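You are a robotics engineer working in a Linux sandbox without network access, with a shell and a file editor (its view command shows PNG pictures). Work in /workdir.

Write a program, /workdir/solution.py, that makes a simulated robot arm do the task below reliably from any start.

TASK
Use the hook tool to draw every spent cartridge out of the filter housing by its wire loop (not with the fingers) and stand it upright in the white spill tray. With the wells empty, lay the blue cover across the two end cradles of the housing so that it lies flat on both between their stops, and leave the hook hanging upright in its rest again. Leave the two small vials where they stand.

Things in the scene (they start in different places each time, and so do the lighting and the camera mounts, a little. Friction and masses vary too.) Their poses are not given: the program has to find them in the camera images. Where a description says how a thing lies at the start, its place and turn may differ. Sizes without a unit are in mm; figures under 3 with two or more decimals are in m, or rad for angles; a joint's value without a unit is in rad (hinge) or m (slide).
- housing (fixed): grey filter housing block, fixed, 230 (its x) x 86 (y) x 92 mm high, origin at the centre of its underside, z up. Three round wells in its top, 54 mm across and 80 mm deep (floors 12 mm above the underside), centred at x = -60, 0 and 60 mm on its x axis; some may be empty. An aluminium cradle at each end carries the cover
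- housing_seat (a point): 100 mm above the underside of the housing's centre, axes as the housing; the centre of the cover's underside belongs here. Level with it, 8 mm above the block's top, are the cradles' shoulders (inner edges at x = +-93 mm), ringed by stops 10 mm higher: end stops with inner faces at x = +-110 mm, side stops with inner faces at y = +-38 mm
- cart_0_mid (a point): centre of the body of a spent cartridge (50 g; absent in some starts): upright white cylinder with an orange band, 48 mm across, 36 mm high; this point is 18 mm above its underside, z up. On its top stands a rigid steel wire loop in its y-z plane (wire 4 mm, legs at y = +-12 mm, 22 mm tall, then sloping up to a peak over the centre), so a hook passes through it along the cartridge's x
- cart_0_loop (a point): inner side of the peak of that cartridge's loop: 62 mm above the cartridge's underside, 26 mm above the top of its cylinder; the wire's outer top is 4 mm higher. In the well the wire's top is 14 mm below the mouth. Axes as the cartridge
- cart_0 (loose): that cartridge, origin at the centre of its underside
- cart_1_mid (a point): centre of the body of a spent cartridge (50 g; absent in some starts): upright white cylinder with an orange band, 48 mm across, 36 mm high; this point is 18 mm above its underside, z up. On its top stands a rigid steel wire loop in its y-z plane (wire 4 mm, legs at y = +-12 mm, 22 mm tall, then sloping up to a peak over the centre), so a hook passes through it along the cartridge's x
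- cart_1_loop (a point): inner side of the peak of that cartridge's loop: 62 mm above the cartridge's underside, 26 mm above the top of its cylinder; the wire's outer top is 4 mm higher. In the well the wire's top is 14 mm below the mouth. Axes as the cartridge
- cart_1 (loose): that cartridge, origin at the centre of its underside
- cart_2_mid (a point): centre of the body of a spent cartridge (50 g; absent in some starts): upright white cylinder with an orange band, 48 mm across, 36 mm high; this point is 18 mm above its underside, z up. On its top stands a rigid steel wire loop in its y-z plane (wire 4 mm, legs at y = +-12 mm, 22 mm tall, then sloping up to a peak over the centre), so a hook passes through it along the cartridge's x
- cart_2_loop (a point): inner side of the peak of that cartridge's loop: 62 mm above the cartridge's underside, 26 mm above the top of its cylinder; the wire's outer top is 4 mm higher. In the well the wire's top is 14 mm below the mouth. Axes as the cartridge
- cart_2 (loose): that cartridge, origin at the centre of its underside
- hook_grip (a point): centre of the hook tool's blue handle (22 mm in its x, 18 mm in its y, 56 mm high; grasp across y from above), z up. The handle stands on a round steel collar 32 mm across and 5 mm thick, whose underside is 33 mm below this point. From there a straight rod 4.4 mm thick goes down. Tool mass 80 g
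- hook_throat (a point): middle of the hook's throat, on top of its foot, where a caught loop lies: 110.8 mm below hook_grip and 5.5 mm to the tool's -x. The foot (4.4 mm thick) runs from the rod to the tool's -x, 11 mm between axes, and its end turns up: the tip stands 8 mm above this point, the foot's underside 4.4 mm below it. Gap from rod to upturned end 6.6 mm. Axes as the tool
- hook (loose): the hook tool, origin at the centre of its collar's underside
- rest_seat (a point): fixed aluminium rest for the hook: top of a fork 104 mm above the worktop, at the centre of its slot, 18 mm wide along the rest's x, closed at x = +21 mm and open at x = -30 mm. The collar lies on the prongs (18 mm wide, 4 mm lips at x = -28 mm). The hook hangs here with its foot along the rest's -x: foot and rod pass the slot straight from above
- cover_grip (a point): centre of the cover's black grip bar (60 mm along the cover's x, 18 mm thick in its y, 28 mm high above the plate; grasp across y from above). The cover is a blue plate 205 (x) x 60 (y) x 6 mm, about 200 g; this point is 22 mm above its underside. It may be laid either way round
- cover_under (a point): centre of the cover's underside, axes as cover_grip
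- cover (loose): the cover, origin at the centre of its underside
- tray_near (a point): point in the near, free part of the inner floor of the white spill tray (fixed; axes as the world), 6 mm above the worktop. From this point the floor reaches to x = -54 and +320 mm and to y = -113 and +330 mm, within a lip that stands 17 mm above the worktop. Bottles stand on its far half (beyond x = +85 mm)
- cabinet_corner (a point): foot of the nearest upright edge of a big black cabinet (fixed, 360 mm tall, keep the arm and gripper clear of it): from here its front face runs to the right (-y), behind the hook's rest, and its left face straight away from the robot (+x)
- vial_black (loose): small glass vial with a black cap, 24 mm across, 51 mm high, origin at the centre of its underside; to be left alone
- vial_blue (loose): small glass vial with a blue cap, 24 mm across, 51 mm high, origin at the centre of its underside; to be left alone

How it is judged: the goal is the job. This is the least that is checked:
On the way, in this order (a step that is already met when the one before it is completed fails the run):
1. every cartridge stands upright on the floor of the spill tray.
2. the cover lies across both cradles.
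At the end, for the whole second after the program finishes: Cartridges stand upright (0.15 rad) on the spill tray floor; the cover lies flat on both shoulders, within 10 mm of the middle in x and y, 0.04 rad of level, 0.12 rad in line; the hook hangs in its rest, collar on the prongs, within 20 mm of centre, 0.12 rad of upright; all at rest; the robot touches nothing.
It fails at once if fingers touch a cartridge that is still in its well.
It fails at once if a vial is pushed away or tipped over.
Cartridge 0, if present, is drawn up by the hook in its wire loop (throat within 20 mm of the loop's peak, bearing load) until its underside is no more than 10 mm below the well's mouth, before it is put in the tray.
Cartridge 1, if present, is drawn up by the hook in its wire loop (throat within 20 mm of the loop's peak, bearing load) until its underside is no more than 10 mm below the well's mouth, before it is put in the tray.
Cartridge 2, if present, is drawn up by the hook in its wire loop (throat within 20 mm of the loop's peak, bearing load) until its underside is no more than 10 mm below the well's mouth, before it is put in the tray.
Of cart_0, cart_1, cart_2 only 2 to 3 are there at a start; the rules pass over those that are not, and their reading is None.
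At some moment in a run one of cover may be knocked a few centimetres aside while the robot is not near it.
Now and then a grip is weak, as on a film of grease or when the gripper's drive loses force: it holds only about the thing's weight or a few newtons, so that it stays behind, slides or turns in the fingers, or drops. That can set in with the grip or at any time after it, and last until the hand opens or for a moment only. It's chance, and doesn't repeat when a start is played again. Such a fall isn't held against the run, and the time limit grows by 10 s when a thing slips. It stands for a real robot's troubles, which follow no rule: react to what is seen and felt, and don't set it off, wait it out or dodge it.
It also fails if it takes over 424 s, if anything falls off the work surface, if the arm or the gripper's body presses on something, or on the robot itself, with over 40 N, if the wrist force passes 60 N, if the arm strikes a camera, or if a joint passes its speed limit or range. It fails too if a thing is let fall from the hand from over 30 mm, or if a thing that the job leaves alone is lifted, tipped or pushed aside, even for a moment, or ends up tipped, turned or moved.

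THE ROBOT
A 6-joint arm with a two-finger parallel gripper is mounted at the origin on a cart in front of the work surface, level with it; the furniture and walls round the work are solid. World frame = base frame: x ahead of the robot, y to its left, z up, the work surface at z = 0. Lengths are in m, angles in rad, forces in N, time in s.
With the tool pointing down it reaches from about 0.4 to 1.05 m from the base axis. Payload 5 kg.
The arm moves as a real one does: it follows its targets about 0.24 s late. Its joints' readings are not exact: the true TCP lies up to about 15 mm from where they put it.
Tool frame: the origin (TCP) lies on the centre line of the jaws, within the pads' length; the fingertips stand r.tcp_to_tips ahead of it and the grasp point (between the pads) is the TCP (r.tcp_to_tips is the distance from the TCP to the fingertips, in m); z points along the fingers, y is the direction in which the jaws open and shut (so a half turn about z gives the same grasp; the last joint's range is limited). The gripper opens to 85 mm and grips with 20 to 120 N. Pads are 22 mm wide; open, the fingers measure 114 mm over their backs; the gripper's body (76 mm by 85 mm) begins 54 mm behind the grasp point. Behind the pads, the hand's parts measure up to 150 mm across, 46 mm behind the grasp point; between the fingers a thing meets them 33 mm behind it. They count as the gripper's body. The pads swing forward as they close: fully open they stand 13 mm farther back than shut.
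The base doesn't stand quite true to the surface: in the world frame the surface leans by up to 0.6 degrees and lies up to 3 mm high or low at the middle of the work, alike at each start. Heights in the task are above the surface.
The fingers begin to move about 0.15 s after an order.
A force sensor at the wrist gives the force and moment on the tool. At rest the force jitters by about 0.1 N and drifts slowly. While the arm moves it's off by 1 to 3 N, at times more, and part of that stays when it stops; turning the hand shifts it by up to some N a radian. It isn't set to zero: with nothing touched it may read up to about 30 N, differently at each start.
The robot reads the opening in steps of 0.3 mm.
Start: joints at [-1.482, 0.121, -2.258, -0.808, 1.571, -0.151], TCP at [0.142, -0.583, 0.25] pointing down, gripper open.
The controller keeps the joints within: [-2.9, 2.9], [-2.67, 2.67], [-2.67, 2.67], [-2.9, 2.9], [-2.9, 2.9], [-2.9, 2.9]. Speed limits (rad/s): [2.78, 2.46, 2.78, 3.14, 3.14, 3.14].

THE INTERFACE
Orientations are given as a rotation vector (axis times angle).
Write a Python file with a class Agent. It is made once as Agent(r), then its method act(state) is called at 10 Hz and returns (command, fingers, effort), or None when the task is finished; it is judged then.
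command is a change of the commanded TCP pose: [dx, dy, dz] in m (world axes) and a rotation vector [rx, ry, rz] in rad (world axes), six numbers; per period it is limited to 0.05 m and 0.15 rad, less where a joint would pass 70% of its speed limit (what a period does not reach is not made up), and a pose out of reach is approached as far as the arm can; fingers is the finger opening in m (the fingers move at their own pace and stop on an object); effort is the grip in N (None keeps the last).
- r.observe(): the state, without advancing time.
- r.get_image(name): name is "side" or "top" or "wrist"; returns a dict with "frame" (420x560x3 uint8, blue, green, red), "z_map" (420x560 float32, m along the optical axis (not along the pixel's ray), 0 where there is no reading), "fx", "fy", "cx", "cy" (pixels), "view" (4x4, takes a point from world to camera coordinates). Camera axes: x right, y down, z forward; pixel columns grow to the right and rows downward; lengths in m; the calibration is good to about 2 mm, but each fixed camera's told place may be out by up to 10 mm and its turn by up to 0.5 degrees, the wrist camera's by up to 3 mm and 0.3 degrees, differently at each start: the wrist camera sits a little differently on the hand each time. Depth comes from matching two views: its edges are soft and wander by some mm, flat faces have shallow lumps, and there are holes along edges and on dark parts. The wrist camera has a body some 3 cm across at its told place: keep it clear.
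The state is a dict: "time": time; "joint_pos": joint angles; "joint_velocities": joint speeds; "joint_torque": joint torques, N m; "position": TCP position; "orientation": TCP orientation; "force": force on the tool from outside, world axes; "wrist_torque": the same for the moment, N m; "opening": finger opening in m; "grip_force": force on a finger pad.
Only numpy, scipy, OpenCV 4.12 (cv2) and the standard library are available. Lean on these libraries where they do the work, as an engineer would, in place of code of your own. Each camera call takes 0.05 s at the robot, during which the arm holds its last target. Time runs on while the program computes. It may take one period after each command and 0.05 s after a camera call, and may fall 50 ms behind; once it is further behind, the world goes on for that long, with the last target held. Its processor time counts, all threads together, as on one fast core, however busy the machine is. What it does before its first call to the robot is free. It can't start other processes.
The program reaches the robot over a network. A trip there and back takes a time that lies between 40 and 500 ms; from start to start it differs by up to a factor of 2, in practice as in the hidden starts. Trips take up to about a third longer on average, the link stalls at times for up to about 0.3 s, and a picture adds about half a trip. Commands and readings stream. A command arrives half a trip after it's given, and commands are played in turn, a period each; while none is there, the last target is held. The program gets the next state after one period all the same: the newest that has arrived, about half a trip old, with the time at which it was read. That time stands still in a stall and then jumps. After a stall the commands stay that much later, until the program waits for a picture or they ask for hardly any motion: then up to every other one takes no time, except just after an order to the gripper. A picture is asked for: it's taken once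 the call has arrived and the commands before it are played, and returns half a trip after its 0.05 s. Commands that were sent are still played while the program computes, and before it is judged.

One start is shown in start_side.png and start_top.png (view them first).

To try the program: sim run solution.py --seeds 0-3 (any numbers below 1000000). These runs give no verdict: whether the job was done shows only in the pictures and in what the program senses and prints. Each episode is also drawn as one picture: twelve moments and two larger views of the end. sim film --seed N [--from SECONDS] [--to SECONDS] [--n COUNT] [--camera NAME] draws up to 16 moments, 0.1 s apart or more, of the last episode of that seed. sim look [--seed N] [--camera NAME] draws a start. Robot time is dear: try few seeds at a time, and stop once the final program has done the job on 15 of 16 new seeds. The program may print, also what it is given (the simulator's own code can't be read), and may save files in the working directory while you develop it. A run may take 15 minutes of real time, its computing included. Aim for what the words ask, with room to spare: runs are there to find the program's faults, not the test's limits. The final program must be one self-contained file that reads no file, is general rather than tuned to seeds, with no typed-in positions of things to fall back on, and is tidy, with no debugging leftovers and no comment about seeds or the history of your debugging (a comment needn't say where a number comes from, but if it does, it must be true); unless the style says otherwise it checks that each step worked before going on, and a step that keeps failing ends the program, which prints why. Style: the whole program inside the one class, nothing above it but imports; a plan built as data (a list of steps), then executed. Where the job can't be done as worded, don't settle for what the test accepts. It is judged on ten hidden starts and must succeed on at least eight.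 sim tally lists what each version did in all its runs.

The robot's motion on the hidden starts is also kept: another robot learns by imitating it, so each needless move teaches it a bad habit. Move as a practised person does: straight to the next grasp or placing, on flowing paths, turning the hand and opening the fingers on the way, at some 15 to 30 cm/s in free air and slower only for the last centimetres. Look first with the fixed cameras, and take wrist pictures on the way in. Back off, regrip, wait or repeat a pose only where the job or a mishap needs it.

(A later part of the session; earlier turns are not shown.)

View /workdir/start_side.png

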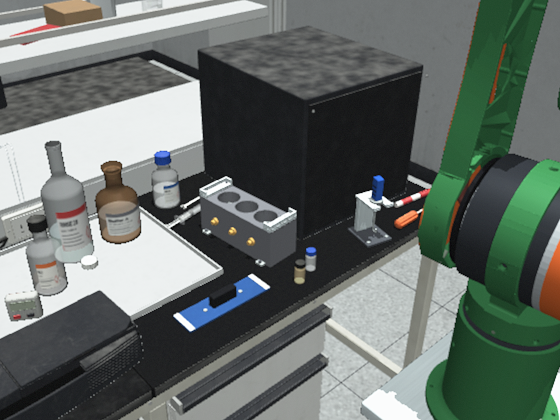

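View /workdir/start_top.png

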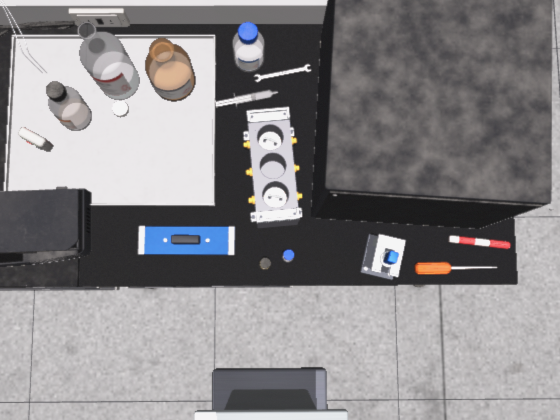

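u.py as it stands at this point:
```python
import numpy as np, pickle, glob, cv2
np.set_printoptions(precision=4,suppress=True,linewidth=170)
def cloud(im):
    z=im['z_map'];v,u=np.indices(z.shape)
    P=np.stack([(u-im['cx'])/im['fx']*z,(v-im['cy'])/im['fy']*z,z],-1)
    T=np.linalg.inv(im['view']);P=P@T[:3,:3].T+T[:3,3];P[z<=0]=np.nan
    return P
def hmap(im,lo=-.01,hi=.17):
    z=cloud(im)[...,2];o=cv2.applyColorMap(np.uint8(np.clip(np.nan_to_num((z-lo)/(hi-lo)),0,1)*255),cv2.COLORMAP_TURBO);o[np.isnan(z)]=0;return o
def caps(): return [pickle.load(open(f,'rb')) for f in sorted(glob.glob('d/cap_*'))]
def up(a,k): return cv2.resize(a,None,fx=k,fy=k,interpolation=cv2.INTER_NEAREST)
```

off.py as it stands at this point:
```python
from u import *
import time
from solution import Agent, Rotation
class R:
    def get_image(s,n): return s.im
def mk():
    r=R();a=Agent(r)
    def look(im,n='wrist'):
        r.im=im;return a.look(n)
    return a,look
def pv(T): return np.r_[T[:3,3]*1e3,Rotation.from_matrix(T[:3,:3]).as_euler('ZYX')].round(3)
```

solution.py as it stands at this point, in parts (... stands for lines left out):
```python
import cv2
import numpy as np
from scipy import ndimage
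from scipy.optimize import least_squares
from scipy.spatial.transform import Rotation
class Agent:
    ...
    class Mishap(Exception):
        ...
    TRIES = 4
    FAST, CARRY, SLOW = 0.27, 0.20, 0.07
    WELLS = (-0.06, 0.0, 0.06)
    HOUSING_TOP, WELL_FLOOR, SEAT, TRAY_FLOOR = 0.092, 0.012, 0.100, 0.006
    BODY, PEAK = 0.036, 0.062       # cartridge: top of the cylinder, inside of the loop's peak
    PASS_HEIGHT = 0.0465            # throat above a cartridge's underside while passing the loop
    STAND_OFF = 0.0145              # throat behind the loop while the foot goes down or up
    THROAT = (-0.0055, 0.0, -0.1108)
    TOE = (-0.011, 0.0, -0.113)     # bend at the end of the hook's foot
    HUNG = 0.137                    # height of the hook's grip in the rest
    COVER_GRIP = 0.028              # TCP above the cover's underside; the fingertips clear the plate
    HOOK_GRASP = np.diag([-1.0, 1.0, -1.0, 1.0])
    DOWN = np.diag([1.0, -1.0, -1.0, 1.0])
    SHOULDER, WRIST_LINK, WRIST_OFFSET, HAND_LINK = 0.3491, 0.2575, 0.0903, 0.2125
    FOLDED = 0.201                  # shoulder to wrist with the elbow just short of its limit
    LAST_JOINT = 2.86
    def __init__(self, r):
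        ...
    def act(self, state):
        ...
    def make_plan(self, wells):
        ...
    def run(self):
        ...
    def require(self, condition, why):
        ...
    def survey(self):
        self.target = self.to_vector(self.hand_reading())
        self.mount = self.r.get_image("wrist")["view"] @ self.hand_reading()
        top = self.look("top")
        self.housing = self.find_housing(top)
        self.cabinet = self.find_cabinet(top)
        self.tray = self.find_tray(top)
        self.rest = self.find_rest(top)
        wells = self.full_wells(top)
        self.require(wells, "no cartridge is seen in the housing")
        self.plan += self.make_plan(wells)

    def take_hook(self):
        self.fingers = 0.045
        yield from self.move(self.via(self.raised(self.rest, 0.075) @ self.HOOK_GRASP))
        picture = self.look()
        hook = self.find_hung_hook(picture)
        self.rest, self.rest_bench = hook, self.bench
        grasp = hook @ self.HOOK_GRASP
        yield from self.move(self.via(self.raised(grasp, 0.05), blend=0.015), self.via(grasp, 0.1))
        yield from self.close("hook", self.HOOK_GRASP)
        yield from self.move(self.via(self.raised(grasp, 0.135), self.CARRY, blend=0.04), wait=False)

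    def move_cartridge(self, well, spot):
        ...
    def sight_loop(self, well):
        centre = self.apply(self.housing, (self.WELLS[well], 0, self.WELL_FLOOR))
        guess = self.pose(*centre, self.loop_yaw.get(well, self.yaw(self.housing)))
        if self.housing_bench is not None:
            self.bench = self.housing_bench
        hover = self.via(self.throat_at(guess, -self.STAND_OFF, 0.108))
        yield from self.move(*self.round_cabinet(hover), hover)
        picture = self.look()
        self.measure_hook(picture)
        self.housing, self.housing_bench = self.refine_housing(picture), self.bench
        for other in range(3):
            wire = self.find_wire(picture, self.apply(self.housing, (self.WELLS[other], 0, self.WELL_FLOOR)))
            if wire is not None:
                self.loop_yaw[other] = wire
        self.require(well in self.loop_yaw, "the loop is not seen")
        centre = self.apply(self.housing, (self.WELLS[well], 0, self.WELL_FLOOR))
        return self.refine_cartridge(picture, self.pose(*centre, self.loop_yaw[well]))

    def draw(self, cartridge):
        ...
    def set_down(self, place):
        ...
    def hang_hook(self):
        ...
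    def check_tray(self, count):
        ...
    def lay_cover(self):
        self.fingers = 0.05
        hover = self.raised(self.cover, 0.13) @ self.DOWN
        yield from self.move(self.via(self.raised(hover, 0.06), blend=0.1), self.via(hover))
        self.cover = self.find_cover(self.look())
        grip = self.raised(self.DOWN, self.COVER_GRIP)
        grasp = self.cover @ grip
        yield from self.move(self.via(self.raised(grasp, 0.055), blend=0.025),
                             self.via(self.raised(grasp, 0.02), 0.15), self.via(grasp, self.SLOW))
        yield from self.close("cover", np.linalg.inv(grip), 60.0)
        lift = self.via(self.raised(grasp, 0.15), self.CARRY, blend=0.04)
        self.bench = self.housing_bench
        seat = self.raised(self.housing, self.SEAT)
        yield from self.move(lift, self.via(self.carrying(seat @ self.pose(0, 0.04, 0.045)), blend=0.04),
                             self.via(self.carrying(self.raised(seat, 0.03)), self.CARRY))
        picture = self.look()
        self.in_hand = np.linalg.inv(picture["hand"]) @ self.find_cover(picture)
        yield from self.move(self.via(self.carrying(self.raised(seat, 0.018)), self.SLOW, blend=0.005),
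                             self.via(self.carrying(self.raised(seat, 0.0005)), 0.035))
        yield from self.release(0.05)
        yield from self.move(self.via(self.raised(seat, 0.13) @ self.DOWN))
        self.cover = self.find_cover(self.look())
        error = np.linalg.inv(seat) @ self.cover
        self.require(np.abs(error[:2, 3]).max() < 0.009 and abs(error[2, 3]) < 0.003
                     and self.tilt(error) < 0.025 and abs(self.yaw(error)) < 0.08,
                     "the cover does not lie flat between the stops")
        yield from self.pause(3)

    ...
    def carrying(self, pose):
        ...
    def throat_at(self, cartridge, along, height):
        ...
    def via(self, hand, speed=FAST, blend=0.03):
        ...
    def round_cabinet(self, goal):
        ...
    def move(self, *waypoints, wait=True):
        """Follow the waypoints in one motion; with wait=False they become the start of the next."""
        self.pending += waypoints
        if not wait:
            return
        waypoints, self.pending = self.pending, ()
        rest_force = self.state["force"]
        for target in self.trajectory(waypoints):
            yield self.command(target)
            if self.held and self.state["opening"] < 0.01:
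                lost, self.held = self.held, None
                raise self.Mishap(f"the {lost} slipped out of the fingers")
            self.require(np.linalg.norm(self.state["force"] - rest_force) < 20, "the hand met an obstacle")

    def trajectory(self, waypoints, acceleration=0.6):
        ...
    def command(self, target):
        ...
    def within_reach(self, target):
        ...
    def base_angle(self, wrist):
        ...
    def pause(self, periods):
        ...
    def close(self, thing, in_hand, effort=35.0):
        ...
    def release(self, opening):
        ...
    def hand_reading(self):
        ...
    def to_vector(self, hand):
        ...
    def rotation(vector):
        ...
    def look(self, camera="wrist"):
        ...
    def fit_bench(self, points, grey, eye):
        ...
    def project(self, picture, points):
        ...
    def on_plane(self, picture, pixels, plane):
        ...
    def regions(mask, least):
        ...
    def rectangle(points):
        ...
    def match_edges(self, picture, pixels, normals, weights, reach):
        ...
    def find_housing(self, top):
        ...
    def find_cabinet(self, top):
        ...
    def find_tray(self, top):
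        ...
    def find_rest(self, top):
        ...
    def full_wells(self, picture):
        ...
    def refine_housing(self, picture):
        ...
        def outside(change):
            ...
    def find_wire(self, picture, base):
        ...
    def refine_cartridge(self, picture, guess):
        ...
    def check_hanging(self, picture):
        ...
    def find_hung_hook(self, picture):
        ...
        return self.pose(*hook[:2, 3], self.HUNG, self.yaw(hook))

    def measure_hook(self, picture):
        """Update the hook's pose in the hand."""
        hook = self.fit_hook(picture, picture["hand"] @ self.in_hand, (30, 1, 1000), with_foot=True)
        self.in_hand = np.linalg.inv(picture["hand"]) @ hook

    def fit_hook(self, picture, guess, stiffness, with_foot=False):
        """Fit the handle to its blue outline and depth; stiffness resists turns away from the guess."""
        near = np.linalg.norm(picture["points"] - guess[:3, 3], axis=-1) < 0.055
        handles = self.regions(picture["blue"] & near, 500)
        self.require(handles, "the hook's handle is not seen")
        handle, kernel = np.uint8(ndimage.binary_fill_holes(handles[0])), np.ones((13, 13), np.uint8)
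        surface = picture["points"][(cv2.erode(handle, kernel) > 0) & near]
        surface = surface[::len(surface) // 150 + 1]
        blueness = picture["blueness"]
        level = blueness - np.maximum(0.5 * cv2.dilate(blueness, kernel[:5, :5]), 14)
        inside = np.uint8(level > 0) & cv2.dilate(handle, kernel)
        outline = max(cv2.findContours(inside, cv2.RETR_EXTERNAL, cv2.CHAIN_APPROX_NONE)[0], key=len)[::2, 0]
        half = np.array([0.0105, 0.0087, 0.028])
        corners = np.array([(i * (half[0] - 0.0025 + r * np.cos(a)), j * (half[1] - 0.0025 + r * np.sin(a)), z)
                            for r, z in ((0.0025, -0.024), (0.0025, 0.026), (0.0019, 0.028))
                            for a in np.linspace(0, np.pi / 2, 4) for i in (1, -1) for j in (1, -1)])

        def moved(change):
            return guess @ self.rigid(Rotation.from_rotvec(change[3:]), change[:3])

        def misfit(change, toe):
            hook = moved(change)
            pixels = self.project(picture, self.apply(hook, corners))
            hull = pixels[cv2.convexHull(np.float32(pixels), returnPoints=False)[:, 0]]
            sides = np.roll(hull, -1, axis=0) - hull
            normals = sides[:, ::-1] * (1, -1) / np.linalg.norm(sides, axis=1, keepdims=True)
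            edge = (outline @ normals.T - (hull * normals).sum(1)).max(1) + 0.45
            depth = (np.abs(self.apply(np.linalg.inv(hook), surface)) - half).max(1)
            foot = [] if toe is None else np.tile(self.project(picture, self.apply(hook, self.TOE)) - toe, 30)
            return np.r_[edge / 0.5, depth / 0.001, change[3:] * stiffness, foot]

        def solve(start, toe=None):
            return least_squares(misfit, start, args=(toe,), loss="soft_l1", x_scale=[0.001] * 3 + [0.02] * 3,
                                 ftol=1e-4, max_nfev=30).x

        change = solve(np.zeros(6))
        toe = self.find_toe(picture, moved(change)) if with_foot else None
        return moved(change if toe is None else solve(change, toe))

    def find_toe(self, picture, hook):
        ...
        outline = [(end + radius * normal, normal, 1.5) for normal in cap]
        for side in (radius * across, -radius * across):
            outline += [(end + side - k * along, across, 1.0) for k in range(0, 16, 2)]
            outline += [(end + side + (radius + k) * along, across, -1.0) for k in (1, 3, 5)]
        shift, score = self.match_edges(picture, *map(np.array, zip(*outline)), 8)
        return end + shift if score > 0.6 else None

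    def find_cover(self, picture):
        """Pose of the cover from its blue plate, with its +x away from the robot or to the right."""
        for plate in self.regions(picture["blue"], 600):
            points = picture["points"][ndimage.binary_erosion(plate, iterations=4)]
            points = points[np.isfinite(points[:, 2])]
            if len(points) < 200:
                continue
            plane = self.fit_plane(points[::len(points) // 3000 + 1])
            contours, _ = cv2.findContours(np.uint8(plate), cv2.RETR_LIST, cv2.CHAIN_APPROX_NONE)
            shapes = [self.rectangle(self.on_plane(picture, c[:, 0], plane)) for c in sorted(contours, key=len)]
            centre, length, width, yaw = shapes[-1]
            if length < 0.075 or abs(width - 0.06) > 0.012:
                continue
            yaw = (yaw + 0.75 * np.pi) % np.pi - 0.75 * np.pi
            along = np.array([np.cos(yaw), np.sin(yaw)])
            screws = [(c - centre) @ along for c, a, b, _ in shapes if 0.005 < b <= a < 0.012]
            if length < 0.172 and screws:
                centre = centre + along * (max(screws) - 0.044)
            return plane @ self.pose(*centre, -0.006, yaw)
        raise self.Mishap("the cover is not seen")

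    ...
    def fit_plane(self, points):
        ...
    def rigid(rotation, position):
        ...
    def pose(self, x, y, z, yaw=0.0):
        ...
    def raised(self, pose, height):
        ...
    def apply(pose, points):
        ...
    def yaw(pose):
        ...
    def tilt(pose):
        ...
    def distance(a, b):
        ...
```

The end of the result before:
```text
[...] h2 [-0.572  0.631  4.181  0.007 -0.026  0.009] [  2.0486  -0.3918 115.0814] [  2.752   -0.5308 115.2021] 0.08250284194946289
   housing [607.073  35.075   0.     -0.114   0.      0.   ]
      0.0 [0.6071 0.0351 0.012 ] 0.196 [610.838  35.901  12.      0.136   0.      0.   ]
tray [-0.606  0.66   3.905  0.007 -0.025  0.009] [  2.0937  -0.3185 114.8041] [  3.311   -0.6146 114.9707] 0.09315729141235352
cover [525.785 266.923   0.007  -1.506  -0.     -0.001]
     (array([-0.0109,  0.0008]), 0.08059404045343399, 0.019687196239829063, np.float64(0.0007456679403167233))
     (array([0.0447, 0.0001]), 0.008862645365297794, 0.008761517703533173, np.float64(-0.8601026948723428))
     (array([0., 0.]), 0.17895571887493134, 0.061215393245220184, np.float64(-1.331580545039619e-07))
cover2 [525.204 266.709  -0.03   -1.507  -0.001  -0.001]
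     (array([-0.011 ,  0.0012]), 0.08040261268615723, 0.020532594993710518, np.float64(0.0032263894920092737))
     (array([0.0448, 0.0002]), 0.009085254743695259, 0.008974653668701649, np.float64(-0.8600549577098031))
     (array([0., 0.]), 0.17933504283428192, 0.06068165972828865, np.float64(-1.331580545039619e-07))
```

```bash
cd /workdir; python3 - <<'E'
s=open('solution.py').read()
s=s.replace("for other in range(3):","for other in range(well, 3):").replace("max(screws) - 0.044)","max(screws) - 0.045)")
s=s.replace("hover = self.raised(self.cover, 0.13) @ self.DOWN","hover = self.pose(*self.cover[:2, 3], self.cover[2, 3] + 0.13, self.yaw(self.cover)) @ self.DOWN")
open('solution.py','w').write(s)
E
cat > wrap.txt <<'E'

import pickle, time, traceback
Base = Agent
class Agent(Base):
    def __init__(s, r):
        s.log=[];s.ims=[];s.id=str(time.time_ns()//1000%10**8)
        class P:
            def get_image(_,n):
                im=r.get_image(n);s.ims.append(dict(im,name=n,t=s.state['time'],n=len(s.log),in_hand=s.in_hand));return im
            observe=r.observe
        Base.__init__(s,P());print('id',s.id);s.gf=None
    def act(s,st):
        try: c=Base.act(s,st)
        except Exception: print(traceback.format_exc());c=None
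        s.log.append((st,None if s.target is None else s.target.copy(),s.fingers,s.held))
        if c is None:
            print('end',round(st['time'],1))
            pickle.dump((s.log,s.ims,{k:v for k,v in vars(s).items() if isinstance(v,np.ndarray)}),open('/workdir/d/r_%s.pkl'%s.id,'wb'))
        return c
    def measure_hook(s,p):
        try: return Base.measure_hook(s,p)
        finally:
            t=s.apply(s.in_hand,s.THROAT)*1e3
            if s.gf is None or np.abs(t-s.gf).max()>1: print(round(s.state['time'],1),'throat',t.round(1));s.gf=t
E
cat > go.sh <<'E'
cat solution.py wrap.txt > dev.py; sim run dev.py --seeds $1 | grep -v drawn | sed 's/(forces smoothed.*limit)//'
E
cat > show.py <<'E'
from u import *
import sys
log,ims,v=pickle.load(open('d/r_%s.pkl'%sys.argv[1],'rb'))
a,b=(float(sys.argv[2]),float(sys.argv[3])) if len(sys.argv)>2 else (0,999)
F=[cv2.putText(cv2.resize(i['frame'],(336,252),interpolation=cv2.INTER_AREA),'%d %.1f'%(k,i['t']),(5,20),0,.6,(0,0,255),2) for k,i in enumerate(ims) if a<=i['t']<=b]
F+=[F[0]*0]*(-len(F)%5)
cv2.imwrite('a.png',np.vstack([np.hstack(F[i:i+5]) for i in range(0,len(F),5)]))
E
bash go.sh 0-3
```

```text
seed 0: ran (54.77 s, 0.13 s of it while the program computed)
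  peaks : {'wrist_N': 21.91, 'joint_speed': 0.41}
  printed:
    id 37886647
    10.5 throat [  6.4   0.3 114.8]
    17.1 throat [  4.   -0.2 114.2]
    21.1 throat [  6.4   0.4 114.6]
    32.6 throat [4.200e+00 1.000e-01 1.143e+02]
    43.8 s, lay the cover: the hand met an obstacle
    47.7 s, lay the cover: the hand met an obstacle
    48.3 s, lay the cover: the hand met an obstacle
    53.0 s, lay the cover: the hand met an obstacle
    Giving up: could not lay the cover in 4 tries.
    end 53.0
seed 1: ran (50.59 s, 0.27 s of it while the program computed)
  peaks : {'wrist_N': 32.45, 'joint_speed': 0.41}
  printed:
    id 37886423
    10.4 throat [  4.2  -3.1 115.1]
    14.0 throat [  7.1  -3.5 115.1]
    20.6 throat [  4.4  -3.  115.1]
    24.0 throat [  8.7  -5.2 115. ]
    26.2 throat [  6.3  -3.7 115.3]
    32.1 throat [  6.3  -2.6 115. ]
    Job done.
    end 48.9
seed 2: ran (57.72 s, 0.23 s of it while the program computed)
  peaks : {'wrist_N': 28.45, 'joint_speed': 0.41}
  printed:
    id 37887571
    9.7 throat [  3.4  -0.3 117.7]
    13.6 throat [4.900e+00 1.000e-01 1.178e+02]
    16.6 throat [  8.    0.3 118. ]
    20.6 throat [  4.8   0.2 118. ]
    24.1 throat [  7.7   0.  118.2]
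    26.6 throat [  8.9   0.2 117.8]
    30.5 throat [  3.   -0.4 117.4]
    33.9 throat [5.200e+00 1.000e-01 1.177e+02]
    51.3 s, lay the cover: the hand met an obstacle
    51.7 s, lay the cover: the hand met an obstacle
    55.6 s, lay the cover: the hand met an obstacle
    56.1 s, lay the cover: the hand met an obstacle
    Giving up: could not lay the cover in 4 tries.
    end 56.1
seed 3: ran (53.13 s, 0.23 s of it while the program computed)
  peaks : {'wrist_N': 31.24, 'joint_speed': 0.41}
  printed:
    id 37886548
    10.1 throat [  5.3  -0.5 115.1]
    42.4 s, lay the cover: the hand met an obstacle
    46.4 s, lay the cover: the hand met an obstacle
    46.9 s, lay the cover: the hand met an obstacle
    51.4 s, lay the cover: the hand met an obstacle
    Giving up: could not lay the cover in 4 tries.
    end 51.4
4 run
```

```bash
cd /workdir; python3 show.py 37887571; cat > lg.py <<'E'
from u import *
import sys
log,ims,v=pickle.load(open('d/r_%s.pkl'%sys.argv[1],'rb'))
for st,p,f,h in log:
    if float(sys.argv[2])<=st['time']<=float(sys.argv[3]): print('%.2f'%st['time'],(st['position']*1e3).round(1),(p[:3]*1e3).round(1),(st['force']-log[0][0]['force']).round(1),round(st['opening']*1e3,1),round(st['grip_force']),f)
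E
python3 lg.py 37887571 9.7 14; python3 lg.py 37887571 50 52
```

View /workdir/a.png

```text
9.70 [498.2  34.5 256.9] [502.4  34.7 236. ] [ 0.8 -0.5 -0.4] 17.6 41 0.0
10.39 [502.7  33.9 238. ] [502.1  35.4 235.4] [-0.1  0.3 -0.6] 17.6 41 0.0
10.49 [502.7  33.9 237.7] [501.6  36.7 234.4] [-0.2 -0.  -0.9] 17.6 41 0.0
10.58 [502.7  33.9 237.3] [501.   38.  233.4] [ 0.1 -0.1 -0.8] 17.6 41 0.0
10.69 [502.7  33.9 237. ] [500.4  39.2 232.4] [ 0.2  0.2 -0.5] 17.6 41 0.0
10.79 [502.6  33.9 236.8] [499.9  40.5 231.4] [-0.1  0.1 -0.7] 17.6 41 0.0
10.89 [502.6  34.1 236.7] [499.6  41.3 230.2] [-0.  -0.  -0.3] 17.6 41 0.0
10.99 [502.3  34.7 236.3] [499.5  41.6 225.5] [ 0.3 -0.  -0.6] 17.6 41 0.0
11.08 [501.9  35.6 235.6] [499.6  41.6 218.3] [-0.1 -0.  -0.3] 17.6 41 0.0
11.20 [501.2  36.9 234.3] [499.7  41.5 211.4] [ 0.1  0.3 -0.3] 17.6 41 0.0
11.29 [500.8  37.9 233.5] [499.8  41.5 204.5] [-0.2  0.3 -0.5] 17.6 41 0.0
11.39 [500.2  39.1 232.5] [499.9  41.4 197.5] [-0.3 -0.3 -0.8] 17.6 41 0.0
11.50 [500.1  40.1 231.1] [500.1  41.4 190.6] [-0.2  0.  -0.7] 17.6 41 0.0
11.59 [500.3  40.6 228.5] [500.2  41.3 184.5] [ 0.3  0.3 -0.6] 17.6 41 0.0
11.69 [500.3  40.8 222.9] [501.7  40.4 183. ] [-0.   0.  -0.6] 17.6 41 0.0
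11.79 [499.9  40.9 215.1] [504.7  38.7 183.1] [-0.   0.1 -0.3] 17.6 41 0.0
11.89 [499.6  41.  207.4] [507.7  36.9 183.2] [ 0.  -0.2 -0.8] 17.6 41 0.0
12.00 [499.7  41.  199.9] [510.7  35.2 183.2] [ 0.1 -0.1 -0.4] 17.6 41 0.0
12.10 [499.8  40.9 193.3] [513.1  33.8 183.8] [ 0.1  0.3 -0.9] 17.6 41 0.0
12.18 [499.8  40.9 188.2] [513.1  33.8 187.5] [ 0.4  0.2 -0.9] 17.6 41 0.0
12.30 [500.   40.7 183.4] [513.   33.8 191.5] [-0.   0.2 -1. ] 17.6 41 0.0
12.38 [501.6  39.7 182.7] [512.9  33.9 195.5] [-0.4  0.2 -0.9] 17.6 41 0.0
12.47 [505.2  38.  184.1] [512.8  33.9 201. ] [-0.1 -0.2 -0.7] 17.6 41 0.0
12.59 [509.8  35.7 185.6] [512.7  34.  209.3] [ 0.  -0.3 -0.9] 17.6 41 0.0
12.70 [511.7  34.3 185.5] [512.4  34.1 220.8] [ 0.3 -0.3 -0.3] 17.6 41 0.0
12.79 [511.8  33.8 185.8] [512.2  34.2 232.6] [ 0.   0.2 -1.1] 17.6 41 0.0
12.89 [512.   33.6 189.1] [511.9  34.4 244.5] [-0.3  0.7 -1.1] 17.6 41 0.0
12.97 [512.5  33.6 193.4] [511.7  34.5 256.4] [-0.1  0.1 -1. ] 17.6 41 0.0
13.09 [512.7  33.5 199.9] [511.4  34.6 268.3] [ 0.2  0.2 -1.3] 17.6 41 0.0
13.18 [512.5  33.6 205.3] [511.2  34.8 280.1] [ 0.1 -0.  -1.7] 17.6 41 0.0
13.29 [512.3  33.6 215.9] [510.9  34.9 292. ] [ 0.2  0.6 -1.5] 17.6 41 0.0
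13.39 [512.4  33.6 227.4] [510.7  35.  300.7] [ 0.5  0.2 -1.8] 17.6 41 0.0
13.50 [512.5  33.6 240.7] [510.7  35.  303.8] [ 0.3 -0.  -1.3] 17.6 41 0.0
13.60 [512.4  33.6 252.7] [512.5  39.2 303.8] [-0.4 -0.5 -1.4] 17.6 41 0.0
50.05 [544.1 226.1 118.6] [543.4 227.3  35.9] [ 0.4 -0.8 -0.2] 50.0 0 0.05
50.17 [543.8 226.8 101.2] [543.5 227.3  33.3] [ 0.4 -0.3 -0.4] 50.0 0 0.05
50.27 [542.9 227.   83.6] [543.5 227.3  33.3] [-0.3 -0.3  0.3] 50.0 0 0.05
50.36 [542.1 227.   68.5] [543.5 227.3  33.3] [-0.2 -0.  -0.1] 50.0 0 0.05
50.45 [541.5 226.9  56.2] [543.5 227.3  33.3] [ 0.3  0.1 -0.5] 50.0 0 0.0
50.57 [541.4 227.   44.9] [543.5 227.3  33.3] [ 0.1 -0.1 -0.4] 50.0 0 0.0
50.67 [541.9 227.1  38.9] [543.5 227.3  33.3] [ 0.  -0.4 -0.5] 50.0 0 0.0
50.77 [542.7 227.1  36.1] [543.5 227.3  33.3] [-0.1  0.1 -0.4] 50.0 0 0.0
50.87 [543.4 227.1  35.6] [543.5 227.3  33.3] [-0.  -0.  -0.1] 50.0 0 0.0
50.95 [544.  227.1  35.9] [543.5 227.3  33.3] [-0.1  0.1  0. ] 49.4 0 0.0
51.08 [544.2 227.1  35.8] [543.5 227.3  33.3] [ 0.   0.1 -0. ] 31.8 0 0.0
51.17 [544.  227.1  35.1] [543.4 227.3  36.2] [-5.5  1.3  5.4] 17.9 3 0.0
51.27 [544.3 227.1  35.3] [543.4 227.3  39.2] [-11.6  -3.3  29.1] 16.8 60 0.05
51.38 [544.3 227.2  35.3] [543.2 227.3  47.1] [-11.1  -3.   24. ] 16.8 60 0.05
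51.47 [544.3 227.2  35.3] [543.  227.4  60.7] [-10.9  -2.9  23.9] 16.8 60 0.05
51.57 [544.3 227.2  35.3] [542.7 227.5  79.7] [-10.9  -2.9  24. ] 16.8 60 0.05
51.67 [544.3 227.1  35.3] [542.6 227.5  82.6] [-3.4 -0.1 10.7] 16.8 58 0.05
51.77 [544.1 227.1  35.7] [542.5 227.6  91. ] [-0.1 -0.1 -0.3] 19.2 0 0.05
51.87 [544.1 227.1  38.5] [542.3 227.6 105.2] [-0.1  0.2 -0.2] 33.7 0 0.05
51.98 [543.  226.9  45.2] [541.9 227.7 124.9] [-0.2  0.3  0.1] 49.2 0 0.05
```

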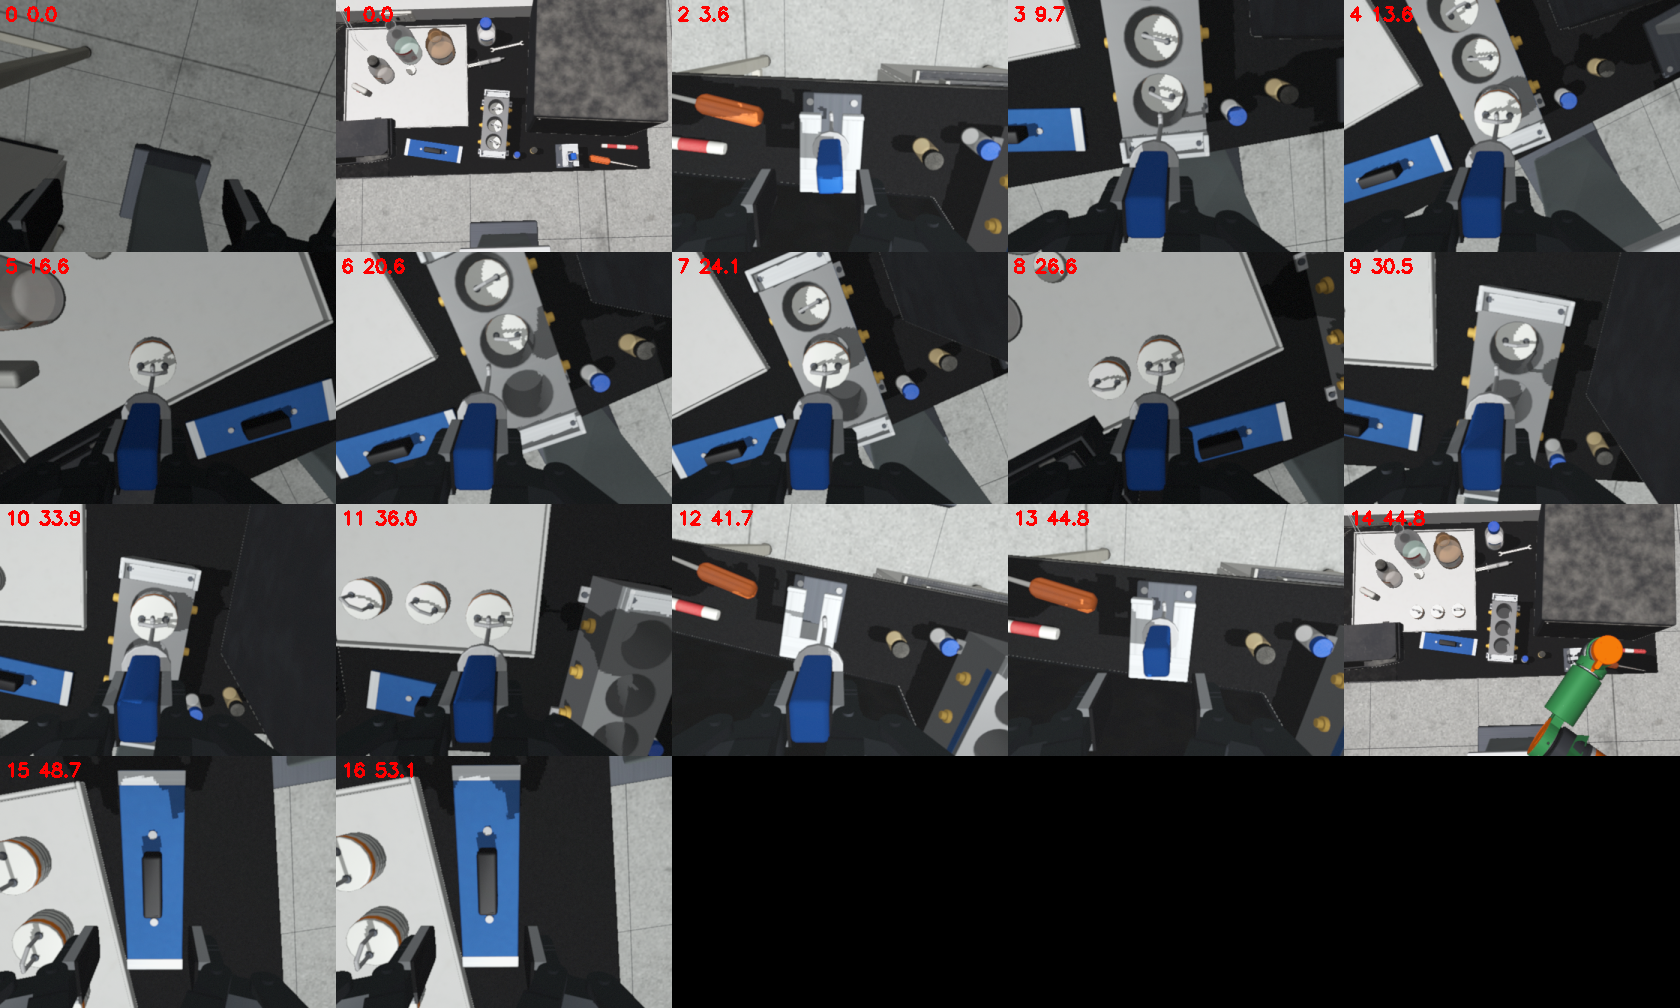

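```bash
cd /workdir; python3 lg.py 37887571 3.5 7.3;python3 lg.py 37886548 5.2 7.3; cat > t6.py <<'E'
from off import *
import sys
O=[]
for id in sys.argv[1:]:
    log,ims,v=pickle.load(open('d/r_%s.pkl'%id,'rb'));a,look=mk();a.mount=v['mount'];o=[]
    for k,im in enumerate(ims):
        if im['name']!='wrist' or log[im['n']-1][3]!='hook' or k==0:continue
        p=look(im)
        if a.in_hand is None:a.in_hand=a.HOOK_GRASP
        h0=a.fit_hook(p,p['hand']@a.in_hand,(30,1,1000));toe=a.find_toe(p,h0);a.measure_hook(p);h=p['hand']@a.in_hand
        print(k,pv(a.in_hand@a.HOOK_GRASP),(a.apply(a.in_hand,a.THROAT)*1e3).round(1),(a.apply(np.linalg.inv(p['hand'])@h0,a.THROAT)*1e3).round(1),toe)
        x0,y0=230,165;c=up(cv2.convertScaleAbs(im['frame'][y0:y0+110,x0:x0+45],alpha=1.2),4)
        for H,col in((h0,(0,255,0)),(h,(0,0,255))):cv2.circle(c,np.int32((a.project(p,a.apply(H,a.TOE))-[x0,y0]+.5)*4),16,col,1)
        o.append(c)
    o=o[:10];O.append(np.hstack(o+[o[0]*0]*(10-len(o))))
cv2.imwrite('a.png',np.vstack(O))
E
python3 t6.py 37887571 37886423 37886647
```

View /workdir/a.png

```text
3.58 [ 400.1 -291.6  219.9] [ 459.6 -224.6  212. ] [0.2 0.2 0.4] 45.0 0 0.045
3.65 [ 410.2 -279.4  218.1] [ 459.6 -225.   210.3] [-0.2 -0.9 -0.2] 45.0 0 0.045
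4.28 [ 457.6 -225.6  212.4] [ 459.7 -226.2  205.4] [0.1 0.1 0.1] 45.0 0 0.045
4.39 [ 458.6 -225.4  212.7] [ 459.9 -227.9  197. ] [-0.3 -0.3  0.1] 45.0 0 0.045
4.49 [ 459.  -225.4  212.8] [ 460.1 -228.7  186. ] [-0.1  0.1  0.2] 45.0 0 0.045
4.61 [ 459.2 -225.3  212.7] [ 460.2 -228.9  175.8] [-0.2 -0.2  0.2] 45.0 0 0.045
4.70 [ 459.7 -225.5  212.7] [ 460.4 -229.1  166.1] [-0.4 -0.2  0.3] 45.0 0 0.045
4.80 [ 461.1 -226.7  212.7] [ 460.5 -229.2  156.4] [-0.1 -0.   0.3] 45.0 0 0.045
4.91 [ 462.  -227.6  208.6] [ 460.6 -229.3  148.2] [-0.3 -0.4  0.2] 45.0 0 0.045
5.00 [ 461.7 -228.1  201. ] [ 460.7 -229.3  145.3] [-0.7 -0.3 -0.8] 45.0 0 0.045
5.10 [ 461.3 -228.6  190.5] [ 460.7 -229.3  145.3] [ 0.2 -0.6 -0.6] 45.0 0 0.045
5.21 [ 461.1 -228.9  178.9] [ 460.7 -229.3  145.3] [-0.4 -0.6 -0.6] 45.0 0 0.045
5.28 [ 461.2 -229.1  171.4] [ 460.7 -229.3  145.3] [-0.3 -0.2  0.1] 45.0 0 0.0
5.40 [ 461.2 -229.2  160.3] [ 460.7 -229.3  145.3] [-0.4  0.4  0. ] 45.0 0 0.0
5.51 [ 460.7 -229.   151.2] [ 460.7 -229.3  145.3] [-1.  -0.2 -0.3] 45.0 0 0.0
5.58 [ 460.3 -228.8  147.3] [ 460.7 -229.3  145.3] [-0.8  0.3 -0.2] 45.0 0 0.0
5.71 [ 460.6 -229.3  146.4] [ 460.7 -229.3  145.3] [ 0.1 -0.3  0. ] 45.0 0 0.0
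5.78 [ 461.1 -229.8  147.3] [ 460.7 -229.3  145.3] [-0.3 -0.1  0.4] 43.7 0 0.0
5.88 [ 461.4 -230.1  147.8] [ 460.7 -229.3  145.3] [-0.1 -0.4  0. ] 29.2 0 0.0
5.99 [ 461.5 -230.2  148. ] [ 460.6 -229.3  148.4] [-1.6  1.5  8.1] 17.6 38 0.0
6.09 [ 461.6 -230.3  147.9] [ 460.5 -229.2  157.2] [-4.   3.2 18.7] 17.6 39 0.0
6.20 [ 461.6 -230.4  147.9] [ 460.3 -229.   172. ] [-4.7  3.9 20.5] 17.6 40 0.0
6.30 [ 461.6 -230.4  147.9] [ 460.  -228.7  191.5] [-4.7  3.8 20.4] 17.6 40 0.0
6.41 [ 461.6 -230.4  147.9] [ 459.7 -228.4  211.4] [-4.9  3.7 20.5] 17.6 40 0.0
6.50 [ 461.5 -230.3  148. ] [ 459.4 -228.2  231.2] [ 1.9 -3.2 14.1] 17.6 39 0.0
6.60 [ 460.4 -229.5  148.3] [ 459.  -227.4  250.6] [-0.4 -0.6 -1.3] 17.6 37 0.0
6.70 [ 459.1 -228.6  152.7] [ 458.5 -223.7  264.9] [ 0.1  0.  -2. ] 17.6 37 0.0
6.79 [ 458.1 -227.9  162.3] [ 457.7 -217.2  274.3] [ 0.1  0.4 -1.6] 17.6 37 0.0
6.90 [ 458.1 -227.8  180. ] [ 456.7 -207.3  279.5] [-0.5 -0.3 -0.9] 17.6 37 0.0
7.00 [ 458.9 -228.4  200.1] [ 455.3 -193.1  280.4] [ 0.5 -0.3 -0.9] 17.6 37 0.0
7.09 [ 459.3 -228.7  218.9] [ 453.6 -175.1  280.5] [-0.2 -0.1 -0.6] 17.6 37 0.0
7.20 [ 459.2 -228.3  240.1] [ 451.9 -156.5  280.5] [ 0.1 -0.7 -0.5] 17.6 37 0.0
7.28 [ 459.  -226.4  254.3] [ 450.1 -138.   280.6] [-0.4 -0.9  0.4] 17.6 37 0.0
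5.32 [ 463.9 -219.8  197.1] [ 464.4 -218.   146.9] [ 0.2 -0.6  0.1] 45.0 0 0.045
5.42 [ 464.1 -218.6  186.7] [ 464.4 -218.   146.9] [-0.1 -0.   0. ] 45.0 0 0.045
5.53 [ 464.5 -218.5  177.7] [ 464.4 -218.   146.9] [-0.  -0.2 -0.4] 45.0 0 0.0
5.60 [ 464.8 -218.5  171.1] [ 464.4 -218.   146.9] [ 0.  -0.3 -0.2] 45.0 0 0.0
5.71 [ 464.8 -218.6  161.6] [ 464.4 -218.   146.9] [-0.3  0.3  0.5] 45.0 0 0.0
5.81 [ 464.4 -218.3  153.5] [ 464.4 -218.   146.9] [-0.1 -0.3 -0.5] 45.0 0 0.0
5.92 [ 463.9 -217.9  148.5] [ 464.4 -218.   146.9] [-0.5 -0.1 -0.8] 45.0 0 0.0
6.01 [ 464.2 -218.1  148. ] [ 464.4 -218.   146.9] [-0.3 -0.2 -0.6] 45.0 0 0.0
6.10 [ 464.8 -218.5  148.9] [ 464.4 -218.   146.9] [ 0.  -0.4 -0.2] 43.7 0 0.0
6.21 [ 465.1 -218.7  149.4] [ 464.4 -218.   146.9] [-0.1 -0.4 -0. ] 27.9 0 0.0
6.30 [ 465.2 -218.8  149.4] [ 464.3 -217.9  149.8] [ 1.1 -1.5 11.4] 17.6 38 0.0
6.41 [ 465.3 -218.9  149.4] [ 464.2 -217.8  158.4] [-1.1  1.2 19. ] 17.6 39 0.0
6.52 [ 465.4 -218.9  149.4] [ 463.9 -217.5  172.8] [-2.1  1.4 19.4] 17.6 39 0.0
6.60 [ 465.4 -218.9  149.4] [ 463.5 -217.2  191.9] [-2.   1.6 19.1] 17.6 39 0.0
6.72 [ 465.4 -218.9  149.4] [ 463.1 -216.8  211.6] [-2.1  1.6 18.7] 17.6 39 0.0
6.82 [ 465.4 -218.9  149.4] [ 462.7 -216.5  231.2] [-2.   1.5 19. ] 17.6 39 0.0
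6.92 [ 465.2 -218.9  149.4] [ 462.3 -215.7  250.5] [ 2.3 -2.  15.2] 17.6 39 0.0
7.02 [ 464.  -218.   149.8] [ 461.5 -212.1  265.2] [ 0.3 -0.5 -1.2] 17.6 36 0.0
7.12 [ 462.7 -217.1  154.6] [ 460.3 -205.4  274.8] [ 0.4  0.  -2.2] 17.6 36 0.0
7.22 [ 461.7 -216.4  165.5] [ 458.7 -195.2  280.5] [-0.1 -0.4 -2.2] 17.6 36 0.0
3 [ 1.231  0.108  6.786  0.026 -0.03   0.005] [  3.4  -0.3 117.7] [  5.   -0.4 117.9] [253.0505 192.8458]
4 [ 1.335  0.138  6.913  0.027 -0.017  0.001] [  4.9   0.1 117.8] [  5.   -0.4 117.7] [254.0693 189.5268]
5 [ 1.215  0.078  7.299  0.027  0.012 -0.   ] [  8.    0.3 118. ] [  5.7  -0.5 117.7] [254.5441 183.0831]
6 [ 1.214  0.137  7.084  0.028 -0.017  0.   ] [  4.8   0.2 118. ] [  5.   -0.2 117.9] [254.4354 189.6714]
7 [1.343 0.057 7.399 0.028 0.008 0.002] [  7.7   0.  118.2] [  5.   -0.4 117.9] [253.7271 183.4333]
8 [1.227 0.068 7.147 0.029 0.019 0.001] [  8.9   0.2 117.8] [  6.1  -0.5 117.5] [254.4019 181.6464]
9 [ 1.171  0.103  6.506  0.029 -0.033  0.005] [  3.   -0.4 117.4] [  5.2  -0.4 117.6] [253.0781 193.7624]
10 [ 1.125  0.083  6.836  0.029 -0.013  0.001] [  5.2   0.1 117.7] [  4.4  -0.5 117.5] [254.2588 188.639 ]
11 [ 1.004  0.084  6.786  0.029 -0.01   0.001] [  5.4   0.1 117.6] [  5.   -0.5 117.5] [254.2671 188.6683]
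12 [ 1.192  0.103  6.578  0.029 -0.012  0.001] [  5.4   0.1 117.4] [  6.1  -0.5 117.5] [254.4384 189.267 ]
3 [ 1.146 -2.457  4.184  0.035 -0.023  0.006] [  4.2  -3.1 115.1] [  6.9  -3.5 115.3] [248.1366 192.9751]
4 [ 1.269 -2.547  4.337  0.036  0.003  0.011] [  7.1  -3.5 115.1] [  7.1  -3.5 115.1] None
5 [ 1.332 -2.56   4.545  0.037 -0.005  0.012] [  6.3  -3.7 115.4] [  6.3  -3.7 115.4] None
6 [ 1.208 -2.427  4.194  0.037 -0.021  0.006] [  4.4  -3.  115.1] [  6.8  -3.7 115.2] [248.4218 192.5241]
7 [ 1.305 -2.742  4.34   0.036  0.016  0.025] [  8.7  -5.2 115. ] [  7.2  -3.6 115.1] [241.7644 183.5823]
8 [ 1.353 -2.553  4.507  0.036 -0.005  0.012] [  6.3  -3.7 115.3] [  6.3  -3.7 115.3] None
9 [ 1.169 -2.452  4.196  0.037 -0.003  0.003] [  6.3  -2.6 115. ] [  7.6  -3.5 115.1] [249.1417 188.9752]
3 [ 1.285  0.764  3.97   0.001 -0.004  0.004] [  6.4   0.3 114.8] [  6.4   0.1 114.8] [253.7062 188.3278]
4 [1.18  0.724 3.757 0.002 0.002 0.006] [  6.9   0.1 114.5] [  6.9   0.1 114.5] None
5 [ 1.134  0.748  3.353  0.004 -0.024  0.008] [  4.   -0.2 114.2] [  7.1   0.1 114.5] [252.7463 193.8447]
6 [ 1.239  0.768  3.825  0.004 -0.003  0.004] [  6.4   0.4 114.6] [  6.5   0.  114.6] [253.9109 188.4538]
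7 [ 1.335  0.771  3.861  0.005 -0.005  0.005] [  6.3   0.3 114.7] [  6.2   0.1 114.7] [253.6127 188.4417]
8 [ 1.21   0.785  3.531  0.005 -0.001  0.004] [  6.6   0.4 114.3] [  7.6  -0.  114.4] [254.1452 188.5965]
9 [ 1.123  0.766  3.362  0.005 -0.021  0.006] [  4.2   0.1 114.3] [  6.9   0.1 114.5] [253.495  193.4741]
```

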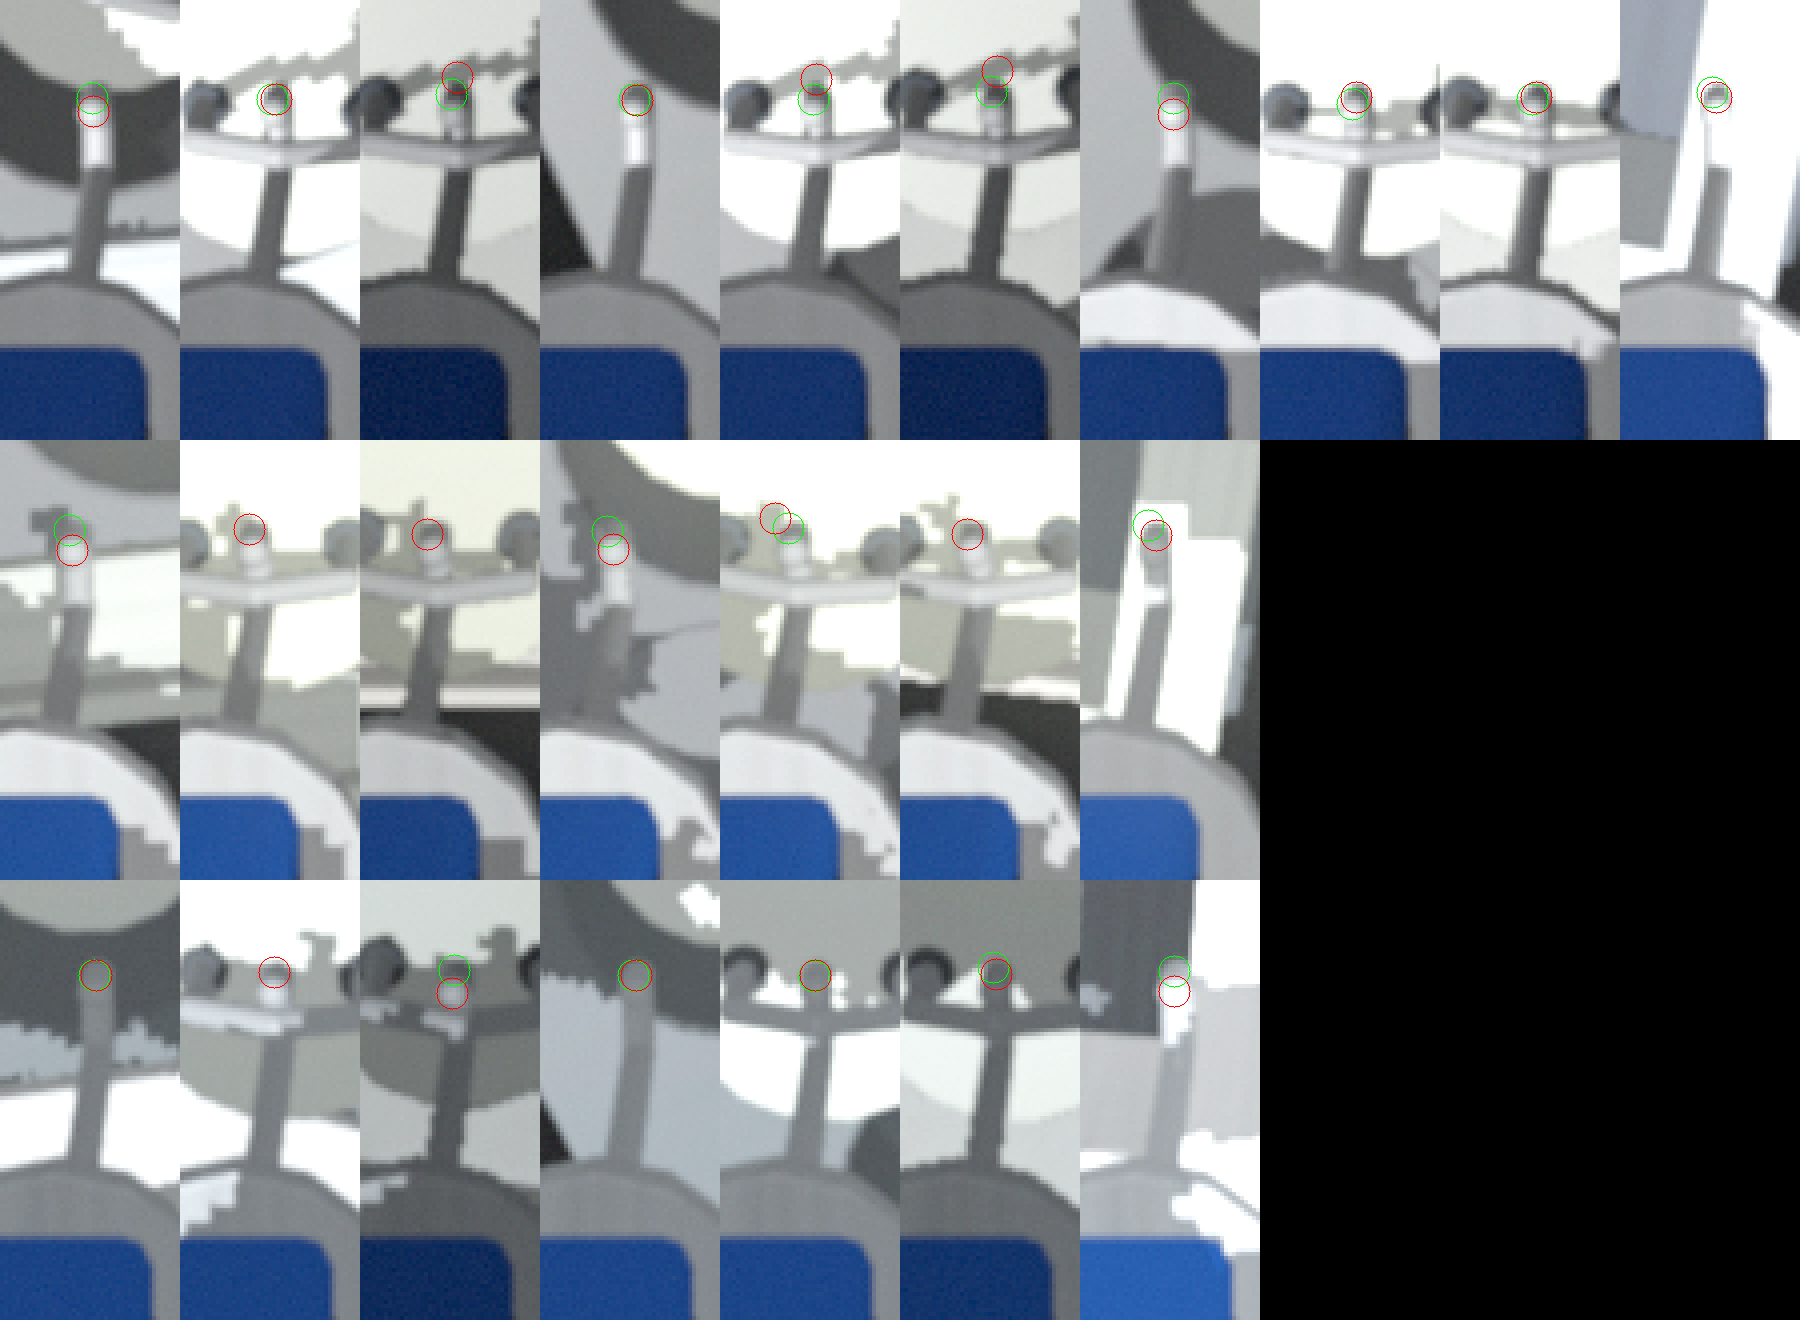

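```bash
cd /workdir; python3 - <<'E'
import re
s=open('solution.py').read()
def rp(a,b):
    global s
    assert a in s,a
    s=s.replace(a,b)
a=s.index("        def misfit(change, toe):");b=s.index("    def find_cover")
s=s[:a]+'''        def misfit(change):
            hook = moved(change)
            pixels = self.project(picture, self.apply(hook, corners))
            hull = pixels[cv2.convexHull(np.float32(pixels), returnPoints=False)[:, 0]]
            sides = np.roll(hull, -1, axis=0) - hull
            normals = sides[:, ::-1] * (1, -1) / np.linalg.norm(sides, axis=1, keepdims=True)
            edge = (outline @ normals.T - (hull * normals).sum(1)).max(1) + 0.45
            depth = (np.abs(self.apply(np.linalg.inv(hook), surface)) - half).max(1)
            return np.r_[edge / 0.5, depth / 0.001, change[3:] * stiffness]

        return moved(least_squares(misfit, np.zeros(6), loss="soft_l1", x_scale=[0.001] * 3 + [0.02] * 3,
                                   ftol=1e-4, max_nfev=30).x)

'''+s[b:]
rp(", with_foot=True","");rp(", with_foot=False","")
rp("""self.via(self.raised(grasp, 0.05), blend=0.015), self.via(grasp, 0.1))""","""self.via(self.raised(grasp, 0.05), blend=0.015),
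                             self.via(self.raised(grasp, 0.014), 0.1), self.via(grasp, 0.035))""")
rp("self.via(self.raised(grasp, 0.02), 0.15), self.via(grasp, self.SLOW))","self.via(self.raised(grasp, 0.018), 0.12), self.via(grasp, 0.035))")
rp("np.linalg.inv(grip), 60.0)","np.linalg.inv(grip), 45.0)")
rp("""        rest_force = self.state["force"]
""","""        start = self.target[:3]
""")
rp("""            self.require(np.linalg.norm(self.state["force"] - rest_force) < 20, "the hand met an obstacle")""",
"""            if np.linalg.norm(self.state["position"] - start) > 0.008:
                self.require(np.linalg.norm(self.state["force"] - self.free_force) < 20, "the hand met an obstacle")""")
rp("""        self.target = self.to_vector(self.hand_reading())
""","""        self.target, self.free_force = self.to_vector(self.hand_reading()), self.state["force"]
""")
open('solution.py','w').write(s)
w=open('wrap.txt').read()
w=w.replace("        if c is None:\n","        if s.held and len(s.log)>6 and s.log[-5][3] and abs(st['grip_force']-s.log[-2][0]['grip_force'])>12: print(round(st['time'],1),'GRIP',round(st['grip_force'],1),round(st['opening'],4))\n        if c is None:\n").replace(".max()>1:",".max()>1.5:")
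open('wrap.txt','w').write(w)
E
bash go.sh 4-11
```

```text
seed 4: ran (59.13 s, 0.11 s of it while the program computed)
  peaks : {'wrist_N': 12.62, 'joint_speed': 0.41}
  printed:
    id 7739414
    9.8 throat [  6.3  -1.2 113.4]
    41.3 throat [  7.9  -0.9 113. ]
    Job done.
    end 57.5
seed 5: stopped at 50.03 s: the force at the wrist passed 60 N (50.03 s, 0.15 s of it while the program computed)
  peaks : {'wrist_N': 60.41, 'joint_speed': 0.4}
  printed:
    id 7737936
    10.0 throat [  6.   -0.2 113.4]
seed 6: ran (52.91 s, 0.21 s of it while the program computed)
  peaks : {'wrist_N': 14.41, 'joint_speed': 0.42}
  printed:
    id 9210557
    10.9 throat [  5.2  -0.3 113.4]
    33.5 throat [ 7.100e+00 -1.000e-01  1.131e+02]
    Job done.
    end 51.2
seed 7: ran (60.25 s, 0.3 s of it while the program computed)
  peaks : {'wrist_N': 14.96, 'joint_speed': 0.4}
  printed:
    id 8031070
    10.3 throat [  6.3  -2.1 114.3]
    21.4 throat [ 10.4  -2.1 113. ]
    24.8 throat [  6.1  -2.2 114.1]
    Job done.
    end 58.6
seed 8: ran (50.67 s, 0.3 s of it while the program computed)
  peaks : {'wrist_N': 14.02, 'joint_speed': 0.42}
  printed:
    id 5914404
    10.9 throat [  5.8  -2.3 114.3]
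    Job done.
    end 49.0
seed 9: ran (58.06 s, 0.09 s of it while the program computed)
  peaks : {'wrist_N': 13.68, 'joint_speed': 0.37}
  printed:
    id 10164989
    9.7 throat [  7.1   0.5 113.1]
    40.8 throat [ -1.1  -0.2 112.8]
    Job done.
    end 56.5
seed 10: ran (60.33 s, 0.07 s of it while the program computed)
  peaks : {'wrist_N': 14.17, 'joint_speed': 0.42}
  printed:
    id 23698170
    10.1 throat [  4.7  -3.6 115.3]
    Job done.
    end 58.7
seed 11: ran (64.06 s, 0.17 s of it while the program computed)
  peaks : {'wrist_N': 14.41, 'joint_speed': 0.4}
  printed:
    id 24527254
    9.1 GRIP 10.7 0.0179
    9.2 GRIP 41.2 0.0176
    10.0 throat [  4.1   0.3 118.8]
    36.3 throat [  6.2  -0.  118.3]
    52.4 s, lay the cover: the cover slipped out of the fingers
    Job done.
    end 62.5
8 run
```

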